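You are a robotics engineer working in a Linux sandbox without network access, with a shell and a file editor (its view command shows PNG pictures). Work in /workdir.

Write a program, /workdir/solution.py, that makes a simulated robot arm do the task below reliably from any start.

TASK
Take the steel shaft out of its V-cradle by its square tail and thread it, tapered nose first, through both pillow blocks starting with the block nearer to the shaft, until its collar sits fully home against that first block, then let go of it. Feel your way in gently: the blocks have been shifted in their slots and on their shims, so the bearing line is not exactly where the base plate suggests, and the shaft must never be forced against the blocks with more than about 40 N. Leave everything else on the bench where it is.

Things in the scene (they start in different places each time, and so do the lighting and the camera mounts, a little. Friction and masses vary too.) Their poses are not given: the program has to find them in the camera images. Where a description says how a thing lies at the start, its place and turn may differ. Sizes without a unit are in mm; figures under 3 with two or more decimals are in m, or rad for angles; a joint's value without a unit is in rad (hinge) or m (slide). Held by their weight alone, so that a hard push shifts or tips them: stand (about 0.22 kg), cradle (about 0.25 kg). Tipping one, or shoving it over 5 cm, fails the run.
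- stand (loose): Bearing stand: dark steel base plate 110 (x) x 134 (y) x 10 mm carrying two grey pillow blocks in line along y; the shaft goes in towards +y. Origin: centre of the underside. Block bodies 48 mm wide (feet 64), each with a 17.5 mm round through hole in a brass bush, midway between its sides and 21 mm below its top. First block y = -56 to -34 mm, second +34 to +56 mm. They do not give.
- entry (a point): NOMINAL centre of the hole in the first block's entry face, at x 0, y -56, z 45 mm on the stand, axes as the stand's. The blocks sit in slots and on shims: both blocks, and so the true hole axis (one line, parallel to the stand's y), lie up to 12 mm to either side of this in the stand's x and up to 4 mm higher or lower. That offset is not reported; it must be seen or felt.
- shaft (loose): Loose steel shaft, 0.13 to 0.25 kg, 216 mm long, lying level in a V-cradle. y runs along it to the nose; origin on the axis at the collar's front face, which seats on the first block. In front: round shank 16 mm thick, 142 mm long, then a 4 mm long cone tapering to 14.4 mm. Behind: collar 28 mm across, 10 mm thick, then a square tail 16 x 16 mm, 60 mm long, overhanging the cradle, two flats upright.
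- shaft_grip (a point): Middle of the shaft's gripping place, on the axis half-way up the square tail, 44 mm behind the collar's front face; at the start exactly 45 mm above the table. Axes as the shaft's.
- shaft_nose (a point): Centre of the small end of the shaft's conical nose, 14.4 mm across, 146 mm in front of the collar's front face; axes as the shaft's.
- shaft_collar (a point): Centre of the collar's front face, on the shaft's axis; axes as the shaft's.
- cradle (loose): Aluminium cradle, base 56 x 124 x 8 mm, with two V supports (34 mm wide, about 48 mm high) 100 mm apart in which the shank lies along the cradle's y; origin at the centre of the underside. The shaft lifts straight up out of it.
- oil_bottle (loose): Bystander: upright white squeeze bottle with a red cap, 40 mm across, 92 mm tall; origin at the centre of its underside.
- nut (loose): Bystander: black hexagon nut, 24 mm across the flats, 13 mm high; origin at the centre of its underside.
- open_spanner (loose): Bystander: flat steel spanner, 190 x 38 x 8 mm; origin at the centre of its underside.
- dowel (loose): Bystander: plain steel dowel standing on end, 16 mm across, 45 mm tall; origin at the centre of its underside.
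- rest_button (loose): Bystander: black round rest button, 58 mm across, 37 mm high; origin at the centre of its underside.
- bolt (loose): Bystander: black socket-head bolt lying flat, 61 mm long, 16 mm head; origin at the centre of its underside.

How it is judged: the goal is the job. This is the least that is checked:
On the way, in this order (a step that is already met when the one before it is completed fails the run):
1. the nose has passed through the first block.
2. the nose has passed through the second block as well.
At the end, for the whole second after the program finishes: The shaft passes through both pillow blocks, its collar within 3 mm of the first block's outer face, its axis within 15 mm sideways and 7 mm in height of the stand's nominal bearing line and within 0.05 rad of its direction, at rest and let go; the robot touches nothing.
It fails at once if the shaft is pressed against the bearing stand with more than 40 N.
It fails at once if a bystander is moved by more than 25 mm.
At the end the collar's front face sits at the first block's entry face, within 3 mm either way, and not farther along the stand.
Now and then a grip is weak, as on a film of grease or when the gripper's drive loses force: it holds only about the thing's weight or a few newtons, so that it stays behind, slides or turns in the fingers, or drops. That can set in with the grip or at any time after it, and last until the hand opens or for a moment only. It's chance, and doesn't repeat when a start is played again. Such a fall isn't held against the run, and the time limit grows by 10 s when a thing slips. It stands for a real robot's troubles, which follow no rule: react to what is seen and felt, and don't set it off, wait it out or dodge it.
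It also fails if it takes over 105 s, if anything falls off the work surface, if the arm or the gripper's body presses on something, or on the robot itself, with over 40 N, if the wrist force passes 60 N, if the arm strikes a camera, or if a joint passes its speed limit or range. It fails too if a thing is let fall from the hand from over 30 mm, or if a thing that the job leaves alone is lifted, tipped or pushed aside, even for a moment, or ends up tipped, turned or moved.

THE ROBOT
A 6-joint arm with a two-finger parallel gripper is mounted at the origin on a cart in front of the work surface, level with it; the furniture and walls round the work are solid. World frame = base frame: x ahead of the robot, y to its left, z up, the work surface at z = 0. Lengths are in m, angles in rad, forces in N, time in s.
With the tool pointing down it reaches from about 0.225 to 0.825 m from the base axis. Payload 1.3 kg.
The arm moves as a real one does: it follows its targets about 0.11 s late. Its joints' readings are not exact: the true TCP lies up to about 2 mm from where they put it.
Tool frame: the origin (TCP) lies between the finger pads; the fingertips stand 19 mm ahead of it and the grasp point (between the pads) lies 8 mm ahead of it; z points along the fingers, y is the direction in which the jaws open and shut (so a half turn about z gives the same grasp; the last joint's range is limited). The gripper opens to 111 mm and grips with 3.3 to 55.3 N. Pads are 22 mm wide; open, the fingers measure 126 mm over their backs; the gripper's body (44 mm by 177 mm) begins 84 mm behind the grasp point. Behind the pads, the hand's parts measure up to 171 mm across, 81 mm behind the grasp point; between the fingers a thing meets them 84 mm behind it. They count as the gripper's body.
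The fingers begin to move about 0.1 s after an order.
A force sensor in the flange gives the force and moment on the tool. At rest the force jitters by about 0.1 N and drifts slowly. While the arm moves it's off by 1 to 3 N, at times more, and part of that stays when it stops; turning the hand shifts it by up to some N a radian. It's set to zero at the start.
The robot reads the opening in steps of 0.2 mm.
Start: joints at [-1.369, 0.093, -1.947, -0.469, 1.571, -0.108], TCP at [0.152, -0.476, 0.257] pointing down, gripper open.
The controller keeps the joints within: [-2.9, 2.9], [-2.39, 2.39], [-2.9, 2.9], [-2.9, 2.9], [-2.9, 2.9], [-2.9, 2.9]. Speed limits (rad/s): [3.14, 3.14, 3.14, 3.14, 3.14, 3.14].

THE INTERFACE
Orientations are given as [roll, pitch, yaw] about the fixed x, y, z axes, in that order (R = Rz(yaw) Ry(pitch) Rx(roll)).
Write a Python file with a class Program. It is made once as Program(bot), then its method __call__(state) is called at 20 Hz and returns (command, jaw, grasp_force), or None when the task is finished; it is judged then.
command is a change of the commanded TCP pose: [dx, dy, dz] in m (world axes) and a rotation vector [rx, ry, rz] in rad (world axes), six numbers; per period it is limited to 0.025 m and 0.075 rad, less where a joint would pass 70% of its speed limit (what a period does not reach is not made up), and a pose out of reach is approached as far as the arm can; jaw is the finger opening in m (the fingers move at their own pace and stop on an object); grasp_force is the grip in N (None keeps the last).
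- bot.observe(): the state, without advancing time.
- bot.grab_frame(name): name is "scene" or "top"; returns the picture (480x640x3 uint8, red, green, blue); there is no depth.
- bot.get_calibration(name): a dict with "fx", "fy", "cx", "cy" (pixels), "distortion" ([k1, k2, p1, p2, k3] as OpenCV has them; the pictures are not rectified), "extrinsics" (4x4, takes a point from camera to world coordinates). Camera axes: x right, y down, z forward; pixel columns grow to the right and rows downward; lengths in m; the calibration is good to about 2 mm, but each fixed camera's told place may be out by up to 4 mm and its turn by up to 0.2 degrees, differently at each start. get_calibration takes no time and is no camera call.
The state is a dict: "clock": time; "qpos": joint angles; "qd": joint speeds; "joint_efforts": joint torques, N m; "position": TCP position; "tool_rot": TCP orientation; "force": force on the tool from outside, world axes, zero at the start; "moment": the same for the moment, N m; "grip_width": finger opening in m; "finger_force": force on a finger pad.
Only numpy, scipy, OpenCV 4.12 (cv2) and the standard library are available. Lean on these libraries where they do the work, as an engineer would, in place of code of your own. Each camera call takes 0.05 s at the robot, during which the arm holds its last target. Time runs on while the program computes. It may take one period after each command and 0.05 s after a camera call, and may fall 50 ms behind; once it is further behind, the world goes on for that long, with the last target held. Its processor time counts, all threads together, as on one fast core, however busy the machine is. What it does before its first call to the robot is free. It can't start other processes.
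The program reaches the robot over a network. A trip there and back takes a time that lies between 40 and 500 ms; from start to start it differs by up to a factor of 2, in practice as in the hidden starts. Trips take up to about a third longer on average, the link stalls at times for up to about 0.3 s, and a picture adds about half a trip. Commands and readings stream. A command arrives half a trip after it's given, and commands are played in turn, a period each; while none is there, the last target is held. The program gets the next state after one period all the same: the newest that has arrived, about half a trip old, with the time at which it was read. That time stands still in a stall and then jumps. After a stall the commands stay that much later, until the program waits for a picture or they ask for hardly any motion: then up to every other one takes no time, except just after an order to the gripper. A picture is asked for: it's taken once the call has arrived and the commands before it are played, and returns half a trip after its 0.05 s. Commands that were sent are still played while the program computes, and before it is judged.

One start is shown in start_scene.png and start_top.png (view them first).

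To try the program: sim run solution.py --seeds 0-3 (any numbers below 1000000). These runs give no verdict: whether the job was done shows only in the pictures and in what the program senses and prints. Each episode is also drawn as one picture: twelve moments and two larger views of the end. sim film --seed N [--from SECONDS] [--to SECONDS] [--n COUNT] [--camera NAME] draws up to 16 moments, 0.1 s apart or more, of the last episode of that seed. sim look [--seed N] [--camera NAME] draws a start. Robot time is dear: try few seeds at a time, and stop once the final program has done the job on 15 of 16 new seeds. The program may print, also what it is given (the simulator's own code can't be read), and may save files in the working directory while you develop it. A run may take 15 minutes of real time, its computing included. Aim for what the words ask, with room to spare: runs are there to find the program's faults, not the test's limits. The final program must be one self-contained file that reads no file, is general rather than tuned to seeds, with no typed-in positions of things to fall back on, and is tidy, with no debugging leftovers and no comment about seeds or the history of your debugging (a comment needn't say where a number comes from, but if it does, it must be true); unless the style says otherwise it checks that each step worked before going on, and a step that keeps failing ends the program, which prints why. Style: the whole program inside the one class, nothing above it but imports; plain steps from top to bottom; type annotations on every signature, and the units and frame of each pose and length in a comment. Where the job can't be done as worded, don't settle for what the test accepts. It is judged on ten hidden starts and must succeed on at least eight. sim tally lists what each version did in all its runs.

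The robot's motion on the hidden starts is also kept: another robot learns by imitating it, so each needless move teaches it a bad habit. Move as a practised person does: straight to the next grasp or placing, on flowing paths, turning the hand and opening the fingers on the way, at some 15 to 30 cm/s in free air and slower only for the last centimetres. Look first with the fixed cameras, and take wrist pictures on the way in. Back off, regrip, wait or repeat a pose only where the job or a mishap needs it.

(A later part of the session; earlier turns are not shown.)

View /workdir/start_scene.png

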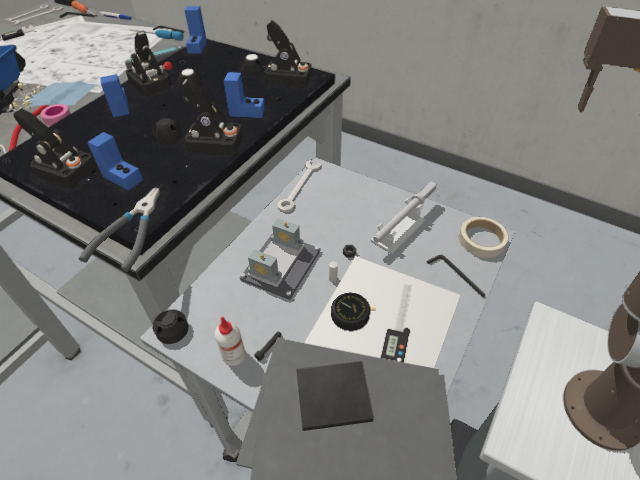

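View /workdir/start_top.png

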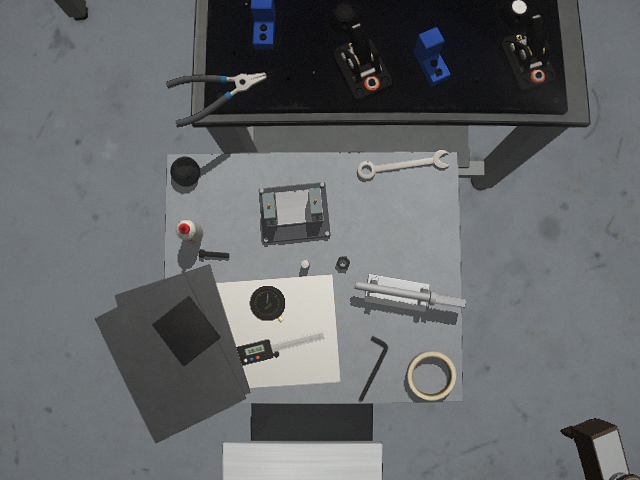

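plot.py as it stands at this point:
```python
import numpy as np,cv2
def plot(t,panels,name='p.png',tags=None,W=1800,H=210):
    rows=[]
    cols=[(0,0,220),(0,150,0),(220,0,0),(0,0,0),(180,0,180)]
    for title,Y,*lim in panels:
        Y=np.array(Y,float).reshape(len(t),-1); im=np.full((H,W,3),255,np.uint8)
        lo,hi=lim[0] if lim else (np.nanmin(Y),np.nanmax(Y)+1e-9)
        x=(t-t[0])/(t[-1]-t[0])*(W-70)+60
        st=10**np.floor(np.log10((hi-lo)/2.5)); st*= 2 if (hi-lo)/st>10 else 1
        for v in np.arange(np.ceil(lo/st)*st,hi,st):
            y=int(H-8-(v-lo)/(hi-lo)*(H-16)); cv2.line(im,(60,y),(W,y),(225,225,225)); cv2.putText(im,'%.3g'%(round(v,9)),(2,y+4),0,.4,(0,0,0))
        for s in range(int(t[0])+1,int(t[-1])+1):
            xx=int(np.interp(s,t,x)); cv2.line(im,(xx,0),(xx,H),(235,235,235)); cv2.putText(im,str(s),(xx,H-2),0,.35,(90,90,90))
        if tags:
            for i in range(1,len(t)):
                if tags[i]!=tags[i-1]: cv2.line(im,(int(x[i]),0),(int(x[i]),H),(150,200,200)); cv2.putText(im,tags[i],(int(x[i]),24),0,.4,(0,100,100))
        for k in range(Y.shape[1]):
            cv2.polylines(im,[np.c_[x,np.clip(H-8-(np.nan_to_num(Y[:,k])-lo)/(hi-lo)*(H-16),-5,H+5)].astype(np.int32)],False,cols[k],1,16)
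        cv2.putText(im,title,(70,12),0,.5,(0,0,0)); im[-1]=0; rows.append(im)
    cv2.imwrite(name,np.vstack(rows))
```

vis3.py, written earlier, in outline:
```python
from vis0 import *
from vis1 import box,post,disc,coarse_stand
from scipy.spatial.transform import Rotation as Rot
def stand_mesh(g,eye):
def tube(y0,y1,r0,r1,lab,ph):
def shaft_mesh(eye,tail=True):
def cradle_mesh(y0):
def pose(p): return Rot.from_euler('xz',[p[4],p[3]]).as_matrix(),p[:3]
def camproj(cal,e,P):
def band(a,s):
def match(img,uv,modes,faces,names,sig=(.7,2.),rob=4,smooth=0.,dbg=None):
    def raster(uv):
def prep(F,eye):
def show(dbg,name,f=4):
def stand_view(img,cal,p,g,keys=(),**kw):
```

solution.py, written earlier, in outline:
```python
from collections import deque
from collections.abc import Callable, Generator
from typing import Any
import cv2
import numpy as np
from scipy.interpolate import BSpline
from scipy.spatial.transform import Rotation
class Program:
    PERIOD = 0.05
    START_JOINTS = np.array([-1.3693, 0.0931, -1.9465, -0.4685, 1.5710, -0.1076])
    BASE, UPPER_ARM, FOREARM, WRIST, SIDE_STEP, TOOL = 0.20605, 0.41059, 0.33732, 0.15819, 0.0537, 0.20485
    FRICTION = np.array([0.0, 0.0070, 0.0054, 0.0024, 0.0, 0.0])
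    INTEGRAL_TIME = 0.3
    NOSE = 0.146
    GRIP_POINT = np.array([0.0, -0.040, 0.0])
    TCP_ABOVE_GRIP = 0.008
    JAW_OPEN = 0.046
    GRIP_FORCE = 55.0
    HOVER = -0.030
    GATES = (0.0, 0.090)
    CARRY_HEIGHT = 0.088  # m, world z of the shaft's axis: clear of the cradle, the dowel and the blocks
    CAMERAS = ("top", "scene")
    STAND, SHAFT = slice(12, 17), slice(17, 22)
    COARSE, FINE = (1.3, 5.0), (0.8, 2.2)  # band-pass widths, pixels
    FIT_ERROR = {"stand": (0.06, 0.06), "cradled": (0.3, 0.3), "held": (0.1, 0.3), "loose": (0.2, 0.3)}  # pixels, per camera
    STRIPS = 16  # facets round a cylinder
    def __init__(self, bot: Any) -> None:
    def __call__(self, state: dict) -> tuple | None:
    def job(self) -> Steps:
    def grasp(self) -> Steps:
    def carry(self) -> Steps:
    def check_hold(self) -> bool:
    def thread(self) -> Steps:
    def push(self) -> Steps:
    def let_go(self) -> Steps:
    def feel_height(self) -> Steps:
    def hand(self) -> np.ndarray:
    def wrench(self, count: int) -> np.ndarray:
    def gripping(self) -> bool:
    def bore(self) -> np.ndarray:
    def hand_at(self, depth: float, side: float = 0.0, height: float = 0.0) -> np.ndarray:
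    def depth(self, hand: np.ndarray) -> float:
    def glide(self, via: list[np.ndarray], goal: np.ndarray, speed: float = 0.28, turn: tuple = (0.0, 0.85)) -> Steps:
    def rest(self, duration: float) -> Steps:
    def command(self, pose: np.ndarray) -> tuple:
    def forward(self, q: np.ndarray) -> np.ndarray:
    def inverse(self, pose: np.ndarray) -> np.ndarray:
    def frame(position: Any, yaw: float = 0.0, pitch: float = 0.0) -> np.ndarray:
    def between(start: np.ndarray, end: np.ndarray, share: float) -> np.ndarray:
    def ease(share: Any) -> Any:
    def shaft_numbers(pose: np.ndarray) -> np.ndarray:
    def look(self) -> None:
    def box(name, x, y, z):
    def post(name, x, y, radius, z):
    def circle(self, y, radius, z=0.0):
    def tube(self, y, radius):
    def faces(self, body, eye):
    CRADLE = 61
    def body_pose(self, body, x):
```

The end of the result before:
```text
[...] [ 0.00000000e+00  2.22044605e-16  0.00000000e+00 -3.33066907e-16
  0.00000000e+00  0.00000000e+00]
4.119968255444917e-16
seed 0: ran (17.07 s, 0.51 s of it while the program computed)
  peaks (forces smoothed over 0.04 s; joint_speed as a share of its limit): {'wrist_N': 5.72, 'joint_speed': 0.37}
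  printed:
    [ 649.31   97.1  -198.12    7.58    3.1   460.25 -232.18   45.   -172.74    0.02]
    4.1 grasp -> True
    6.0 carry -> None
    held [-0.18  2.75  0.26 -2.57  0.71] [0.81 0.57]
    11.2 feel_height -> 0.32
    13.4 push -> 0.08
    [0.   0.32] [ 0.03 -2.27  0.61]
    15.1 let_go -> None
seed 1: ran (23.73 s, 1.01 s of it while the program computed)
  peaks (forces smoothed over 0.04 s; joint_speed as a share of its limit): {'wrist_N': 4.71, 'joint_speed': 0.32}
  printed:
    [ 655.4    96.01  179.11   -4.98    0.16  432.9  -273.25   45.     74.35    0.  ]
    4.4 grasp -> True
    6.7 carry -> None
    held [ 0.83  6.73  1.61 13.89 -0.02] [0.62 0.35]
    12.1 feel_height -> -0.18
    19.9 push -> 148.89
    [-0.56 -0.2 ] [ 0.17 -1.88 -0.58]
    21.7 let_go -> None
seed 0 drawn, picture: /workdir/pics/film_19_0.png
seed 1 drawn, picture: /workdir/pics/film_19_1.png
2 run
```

```bash
cd /workdir; cat > pl.py <<'E'
import pickle,sys,numpy as np
from plot import plot
from scipy.spatial.transform import Rotation as Rot
def get(n):
    D=pickle.load(open(f'runs/{n}.pk','rb')); L=D['log']; A=lambda k:np.array([l[k] for l in L])
    H=np.tile(np.eye(4),(len(L),1,1)); H[:,:3,:3]=Rot.from_euler('xyz',A('tool_rot')).as_matrix(); H[:,:3,3]=A('position')
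    return D,L,A,H
if __name__=='__main__':
    D,L,A,H=get(sys.argv[1]); t=A('clock'); B=np.linalg.inv(A('bore'))
    S=B@H@A('in_hand'); St=B@A('target')@A('in_hand'); N=S@[0,.146,0,1]*1000; Nt=St@[0,.146,0,1]*1000
    R=(H@A('in_hand'))[:,:3,:3]; F=np.einsum('ni,nij->nj',A('force'),R); M=np.einsum('ni,nij->nj',A('moment'),R)
    k=np.ones(len(t),bool) if len(sys.argv)<3 else (t>float(sys.argv[2]))&(t<float(sys.argv[3]))
    plot(t[k],[('depth',np.c_[N[:,1],Nt[:,1]][k]),('nose x,z, target x,z',np.c_[N[:,[0,2]],Nt[:,[0,2]]][k],(-4,4)),('yaw,pitch mrad',1000*np.c_[-S[:,0,1],S[:,2,1]][k],(-15,15)),('F',F[k],(-6,4)),('M',M[k],(-.6,.5)),('pos',A('position')[k]),('grip',np.c_[A('grip_width')*1000,A('finger_force')][k])],tags=list(A('tag')[k]),H=200,name=sys.argv[4] if len(sys.argv)>4 else 'p.png')
E
python3 pl.py c0 0 99 p.png; python3 pl.py c1 0 99 p2.png
```

View /workdir/p.png

View /workdir/p2.png

View /workdir/pics/film_19_1.png

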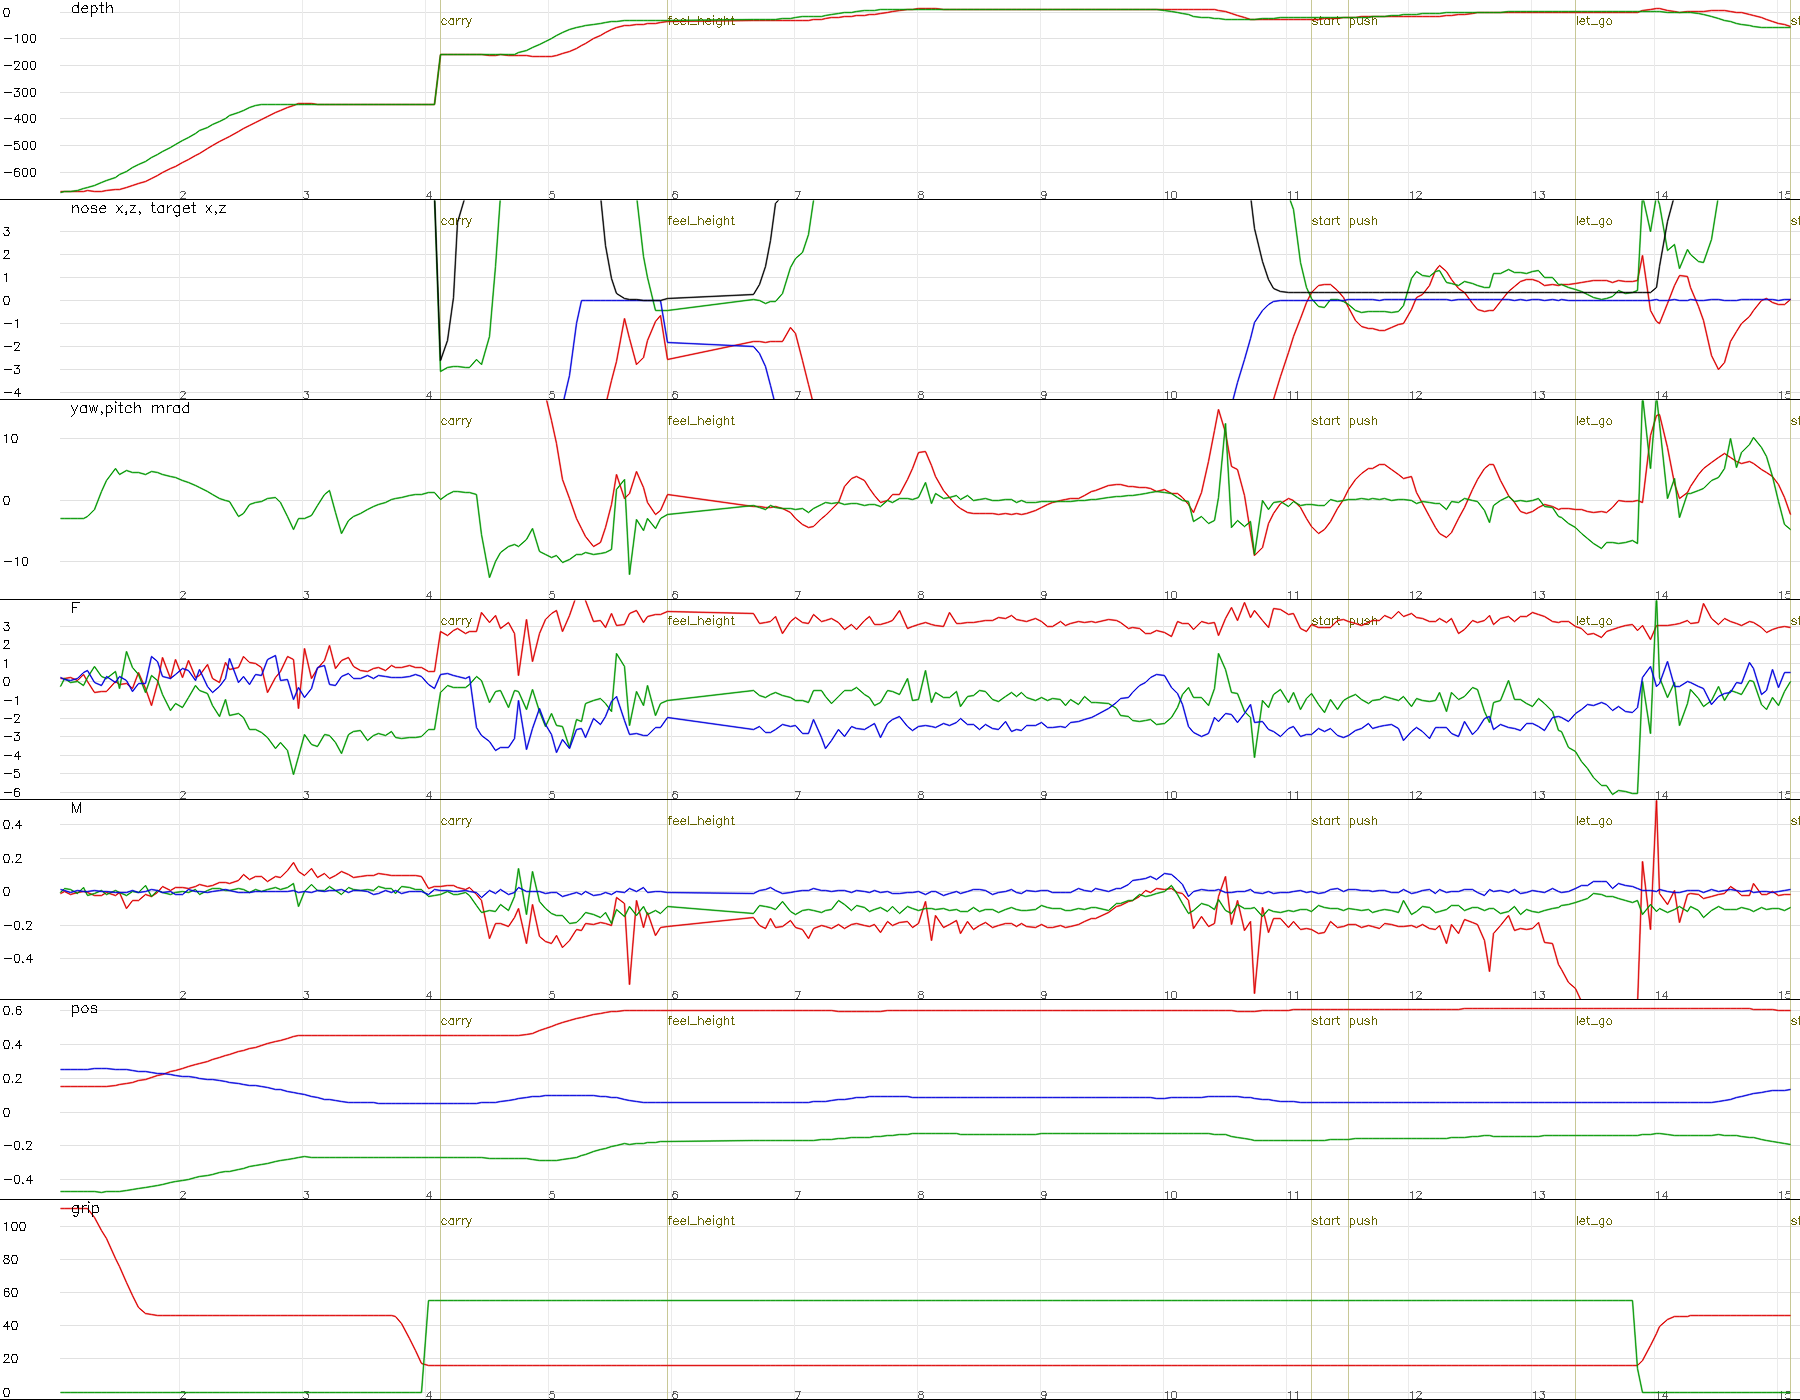

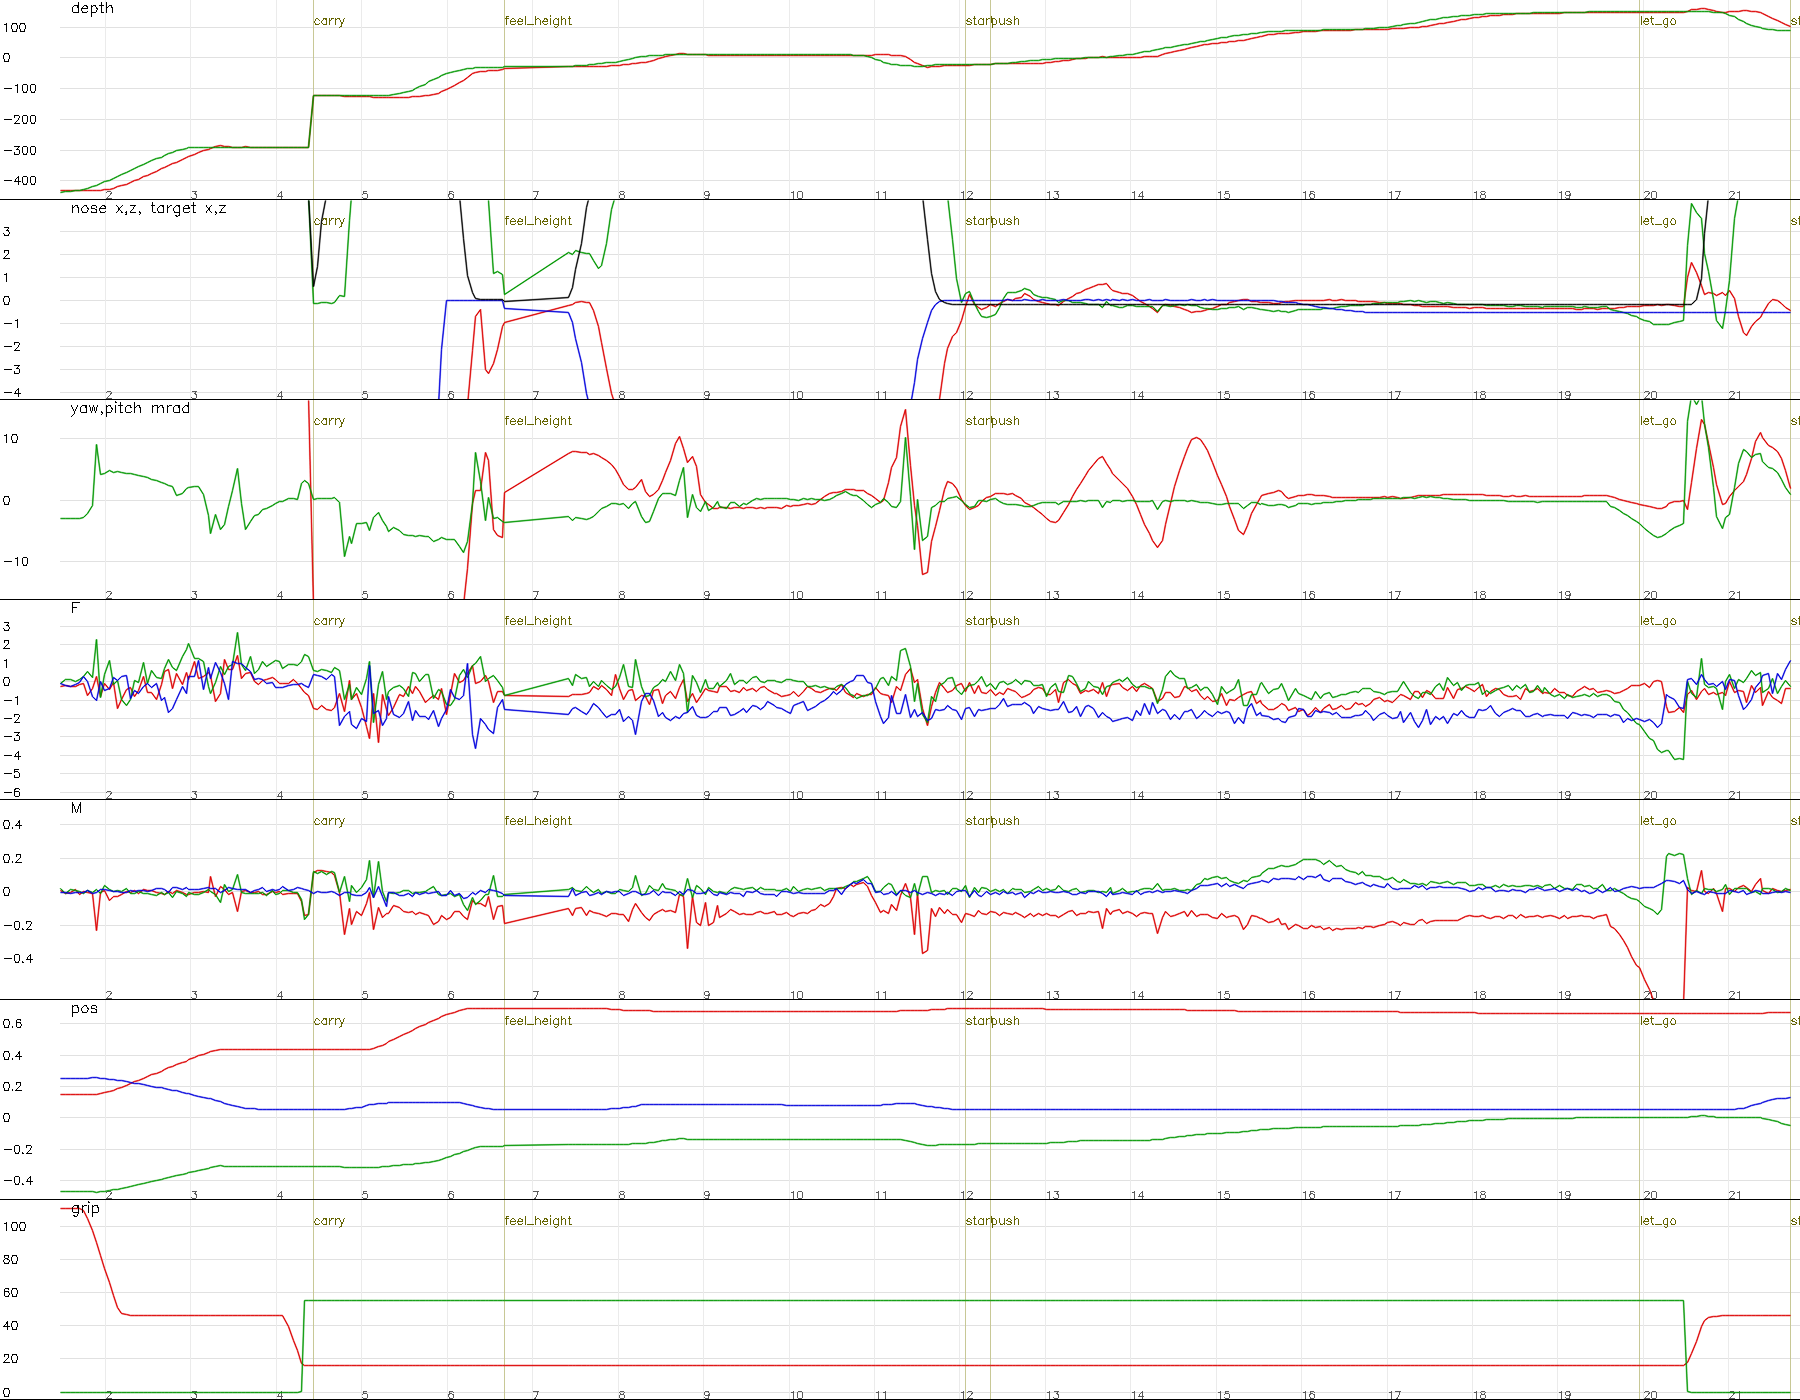

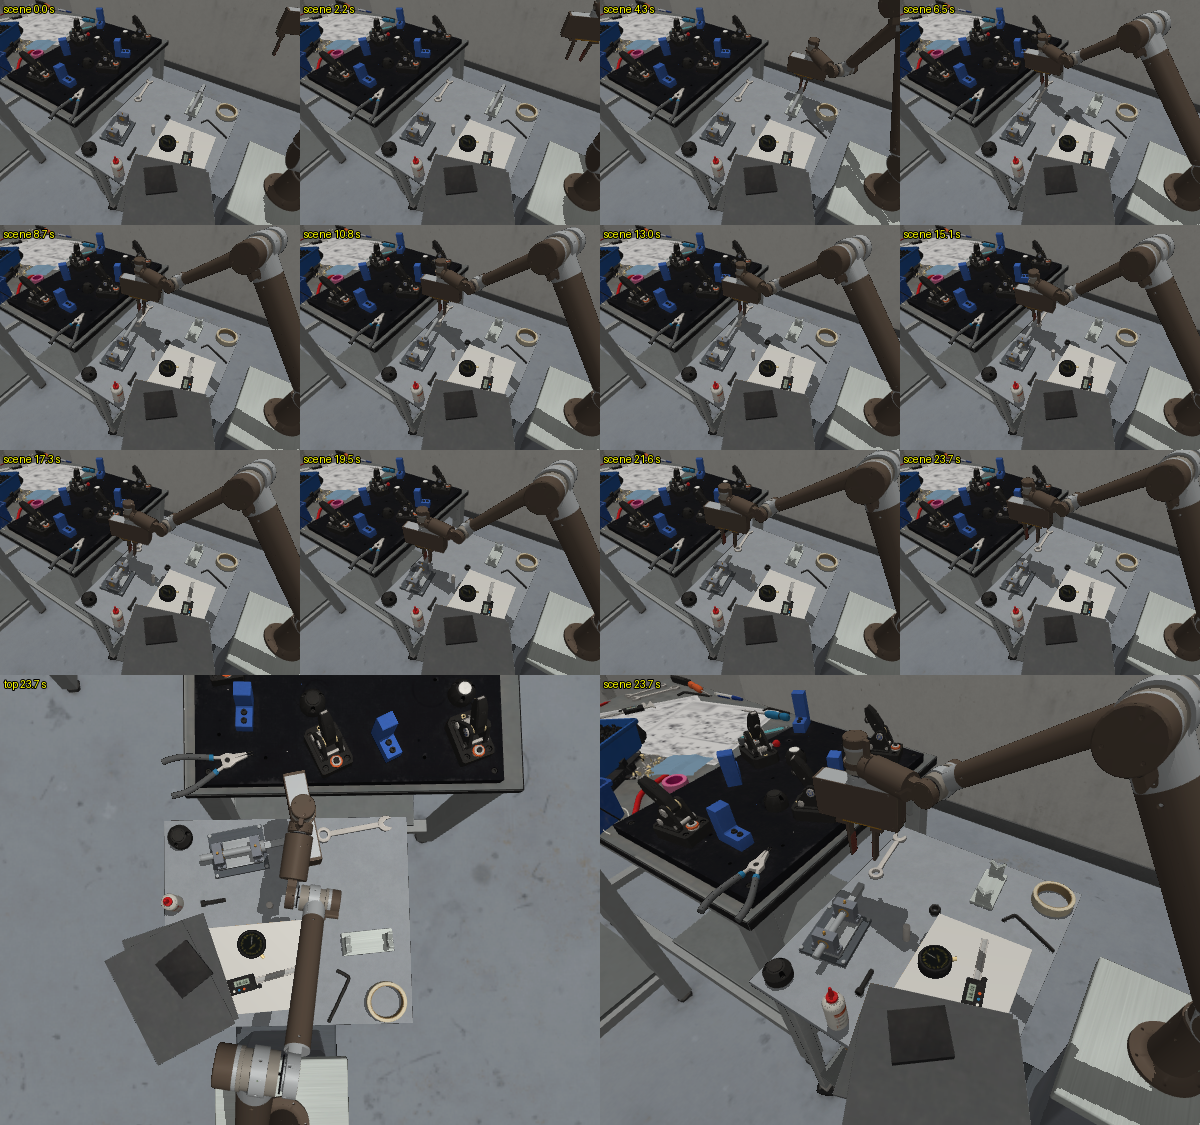

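```bash
cd /workdir; export OMP_NUM_THREADS=1 OPENBLAS_NUM_THREADS=1; cat > pj.py <<'E'
from pl import *
D,L,A,H=get(sys.argv[1]); t=A('clock'); q=A('qpos'); qc=A('joints'); lag=float(sys.argv[4]) if len(sys.argv)>4 else .25
k=(t>float(sys.argv[2]))&(t<float(sys.argv[3]))
qd=np.array([np.interp(t-lag,t,qc[:,j]) for j in range(6)]).T
plot(t[k],[('q%d'%(j+1),1000*(np.c_[qd[k,j],q[k,j]]-qd[k,j][-1])) for j in range(4)]+[('err123',1000*(q-qd)[k,:3],(-8,8)),('err456',1000*(q-qd)[k,3:],(-8,8)),('eff',(A('joint_efforts')-[0,-18,7,0,0,0])[k,:3])],tags=list(A('tag')[k]),H=190)
E
python3 pj.py c0 10.8 13.6
cat > an9.py <<'E'
import pickle,sys
from solution import *
from vis3 import show
np.set_printoptions(precision=2,suppress=True,linewidth=220)
class B:
    def __init__(s,c): s.c=c
    def get_calibration(s,n): return s.c[n]
dbg=[]
for n in sys.argv[1:]:
    D=pickle.load(open(f'runs/{n}.pk','rb')); p=Program(B(D['cal'])); c=D['pics'][1]
    p.frames,p.state,p.x,p.cov,p.in_hand=c['frames'],c['state'],c['x'].copy(),c['cov'].copy(),c['in_hand']
    e=p.shaft_numbers(p.hand()@p.in_hand); p.look=lambda:None; p.dbg=[]; p.check_hold(); dbg+=p.dbg
    print(n,c['state']['clock'],c['state']['qd']*1000,e*1000,(p.x[17:]-e)*1000,p.last[17:]*1000,p.fits,c['x'][:12]*1000)
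show(dbg,'m.png',5)
E
python3 an9.py c0 c1
```

View /workdir/p.png

View /workdir/m.png

```text
c0 6.5417 [  6.26   0.48  -4.75   3.98  63.87 -12.06] [ 610.62 -133.4    48.27 -199.7    -1.68] [-1.09  0.73  0.   -0.04  0.  ] [-0.31  0.14 -0.01 -0.14  0.02] [0.81 0.57] [-1.61 -1.19  1.74 -0.89  0.63  0.73  1.62  1.17  2.67  1.13 -1.24 -0.52]
c1 7.3083 [ -8.98  -1.95   0.58  -0.33 -51.12 -11.24] [ 692.   -135.18   47.7   178.14   -3.65] [0.18 1.87 0.   7.88 0.  ] [-0.02  0.03 -0.01  0.02 -0.04] [0.62 0.35] [ 2.03 -1.68  1.53  1.26  1.48  0.48 -2.05  1.69  3.73  1.14  0.05 -0.15]
```

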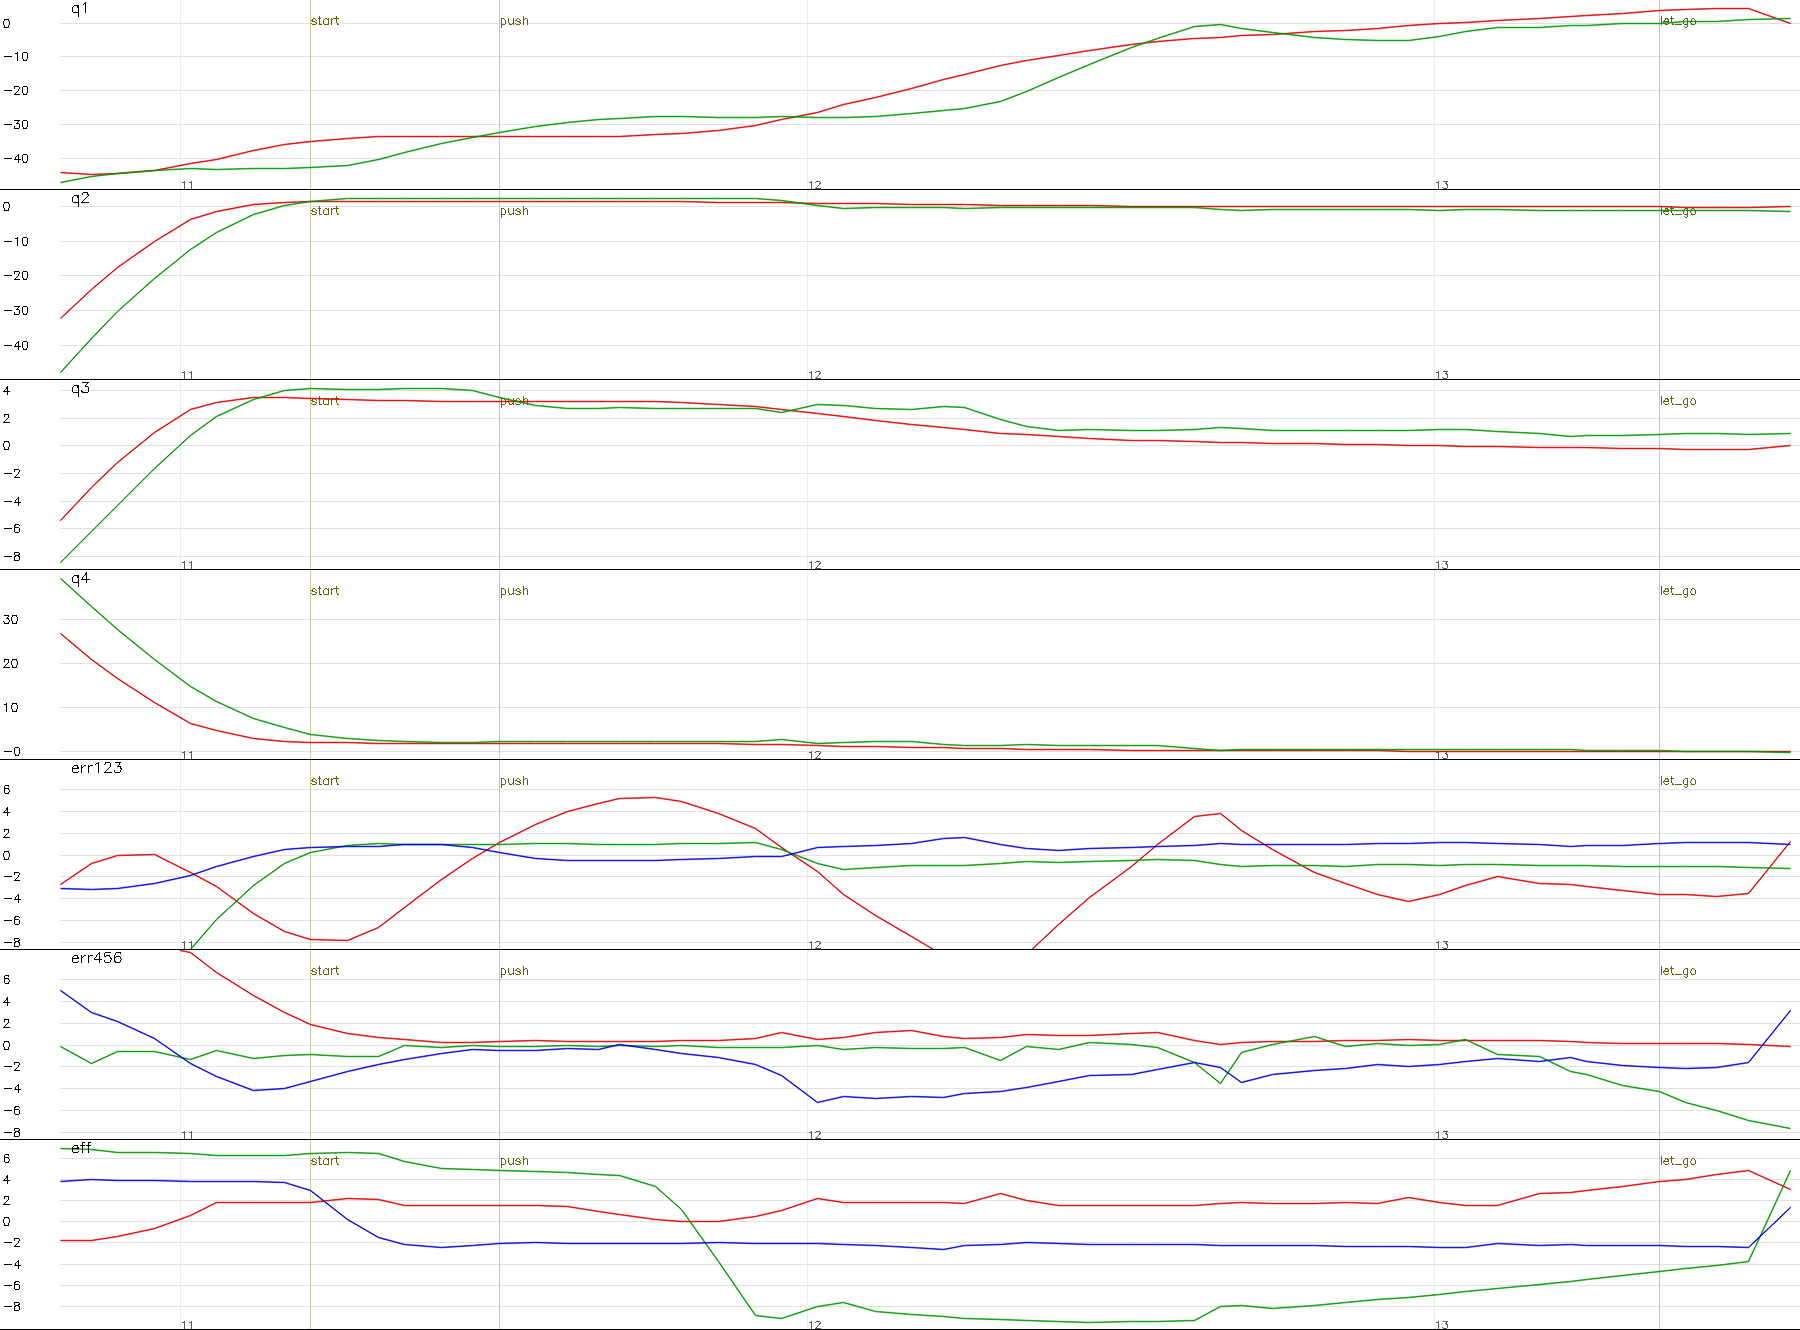

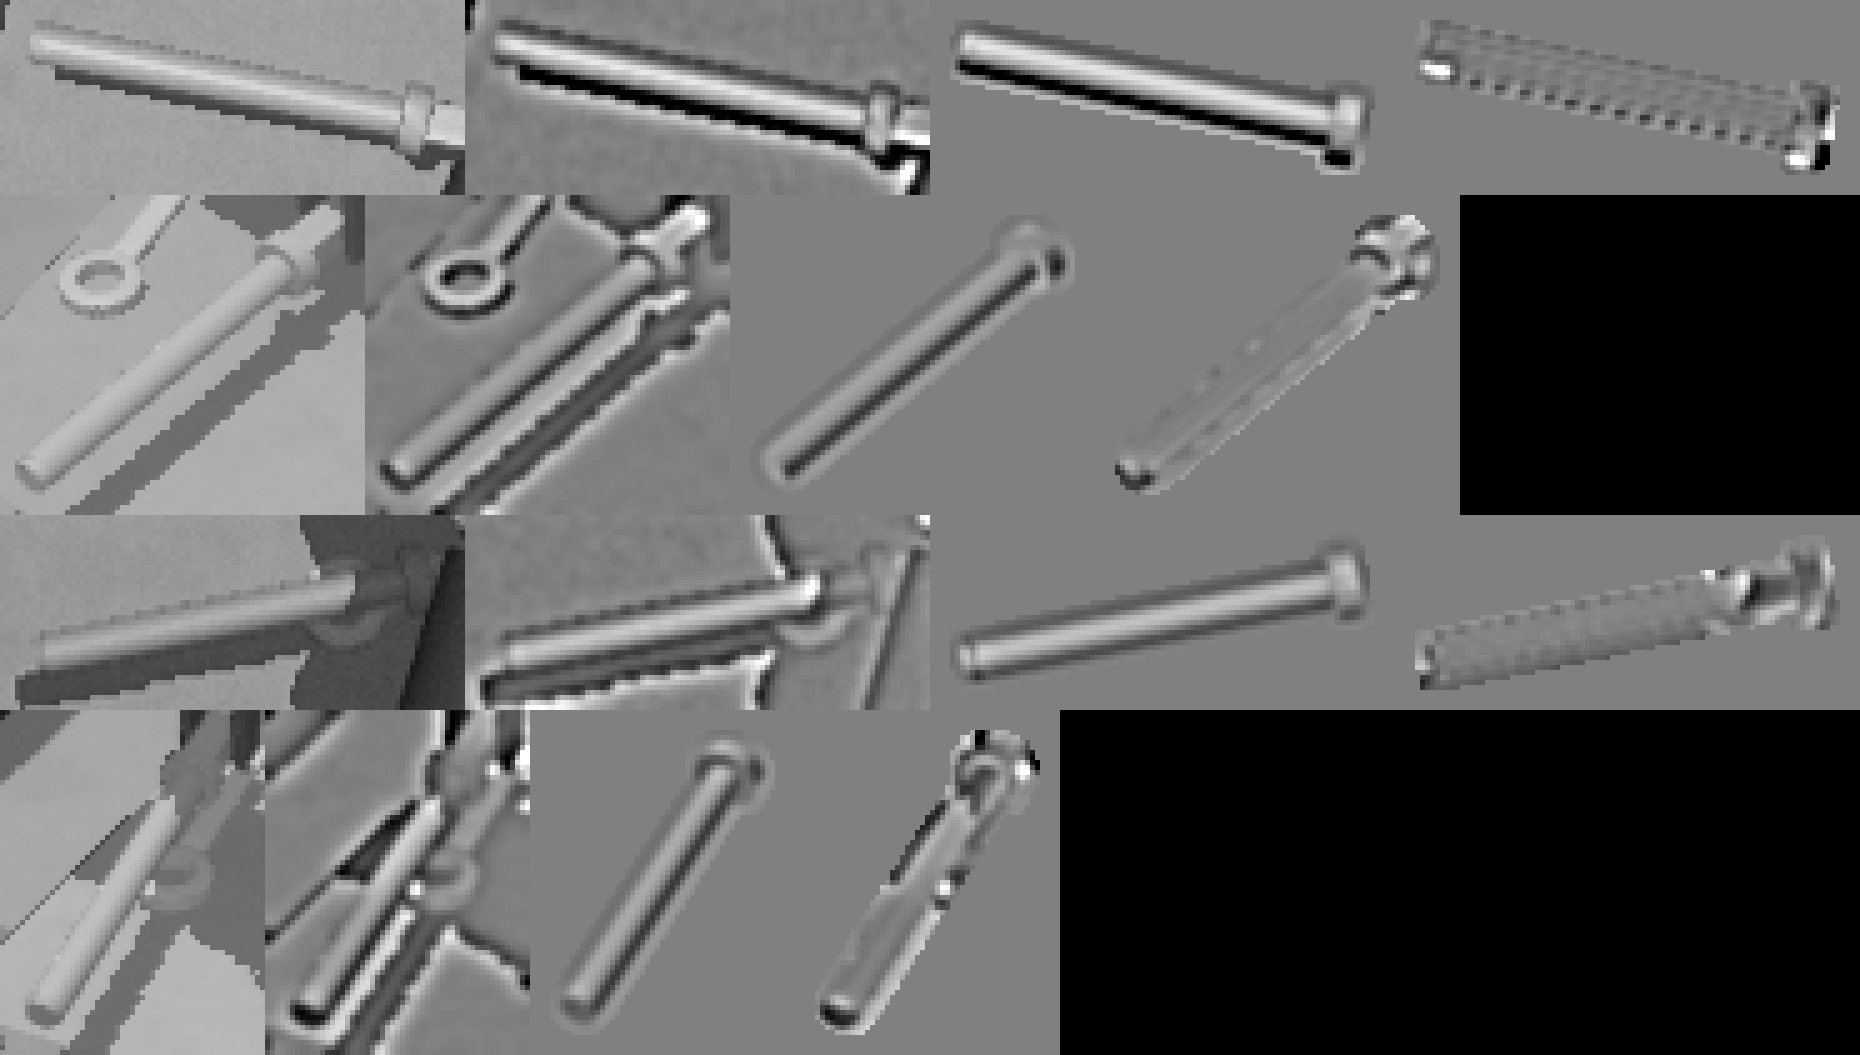

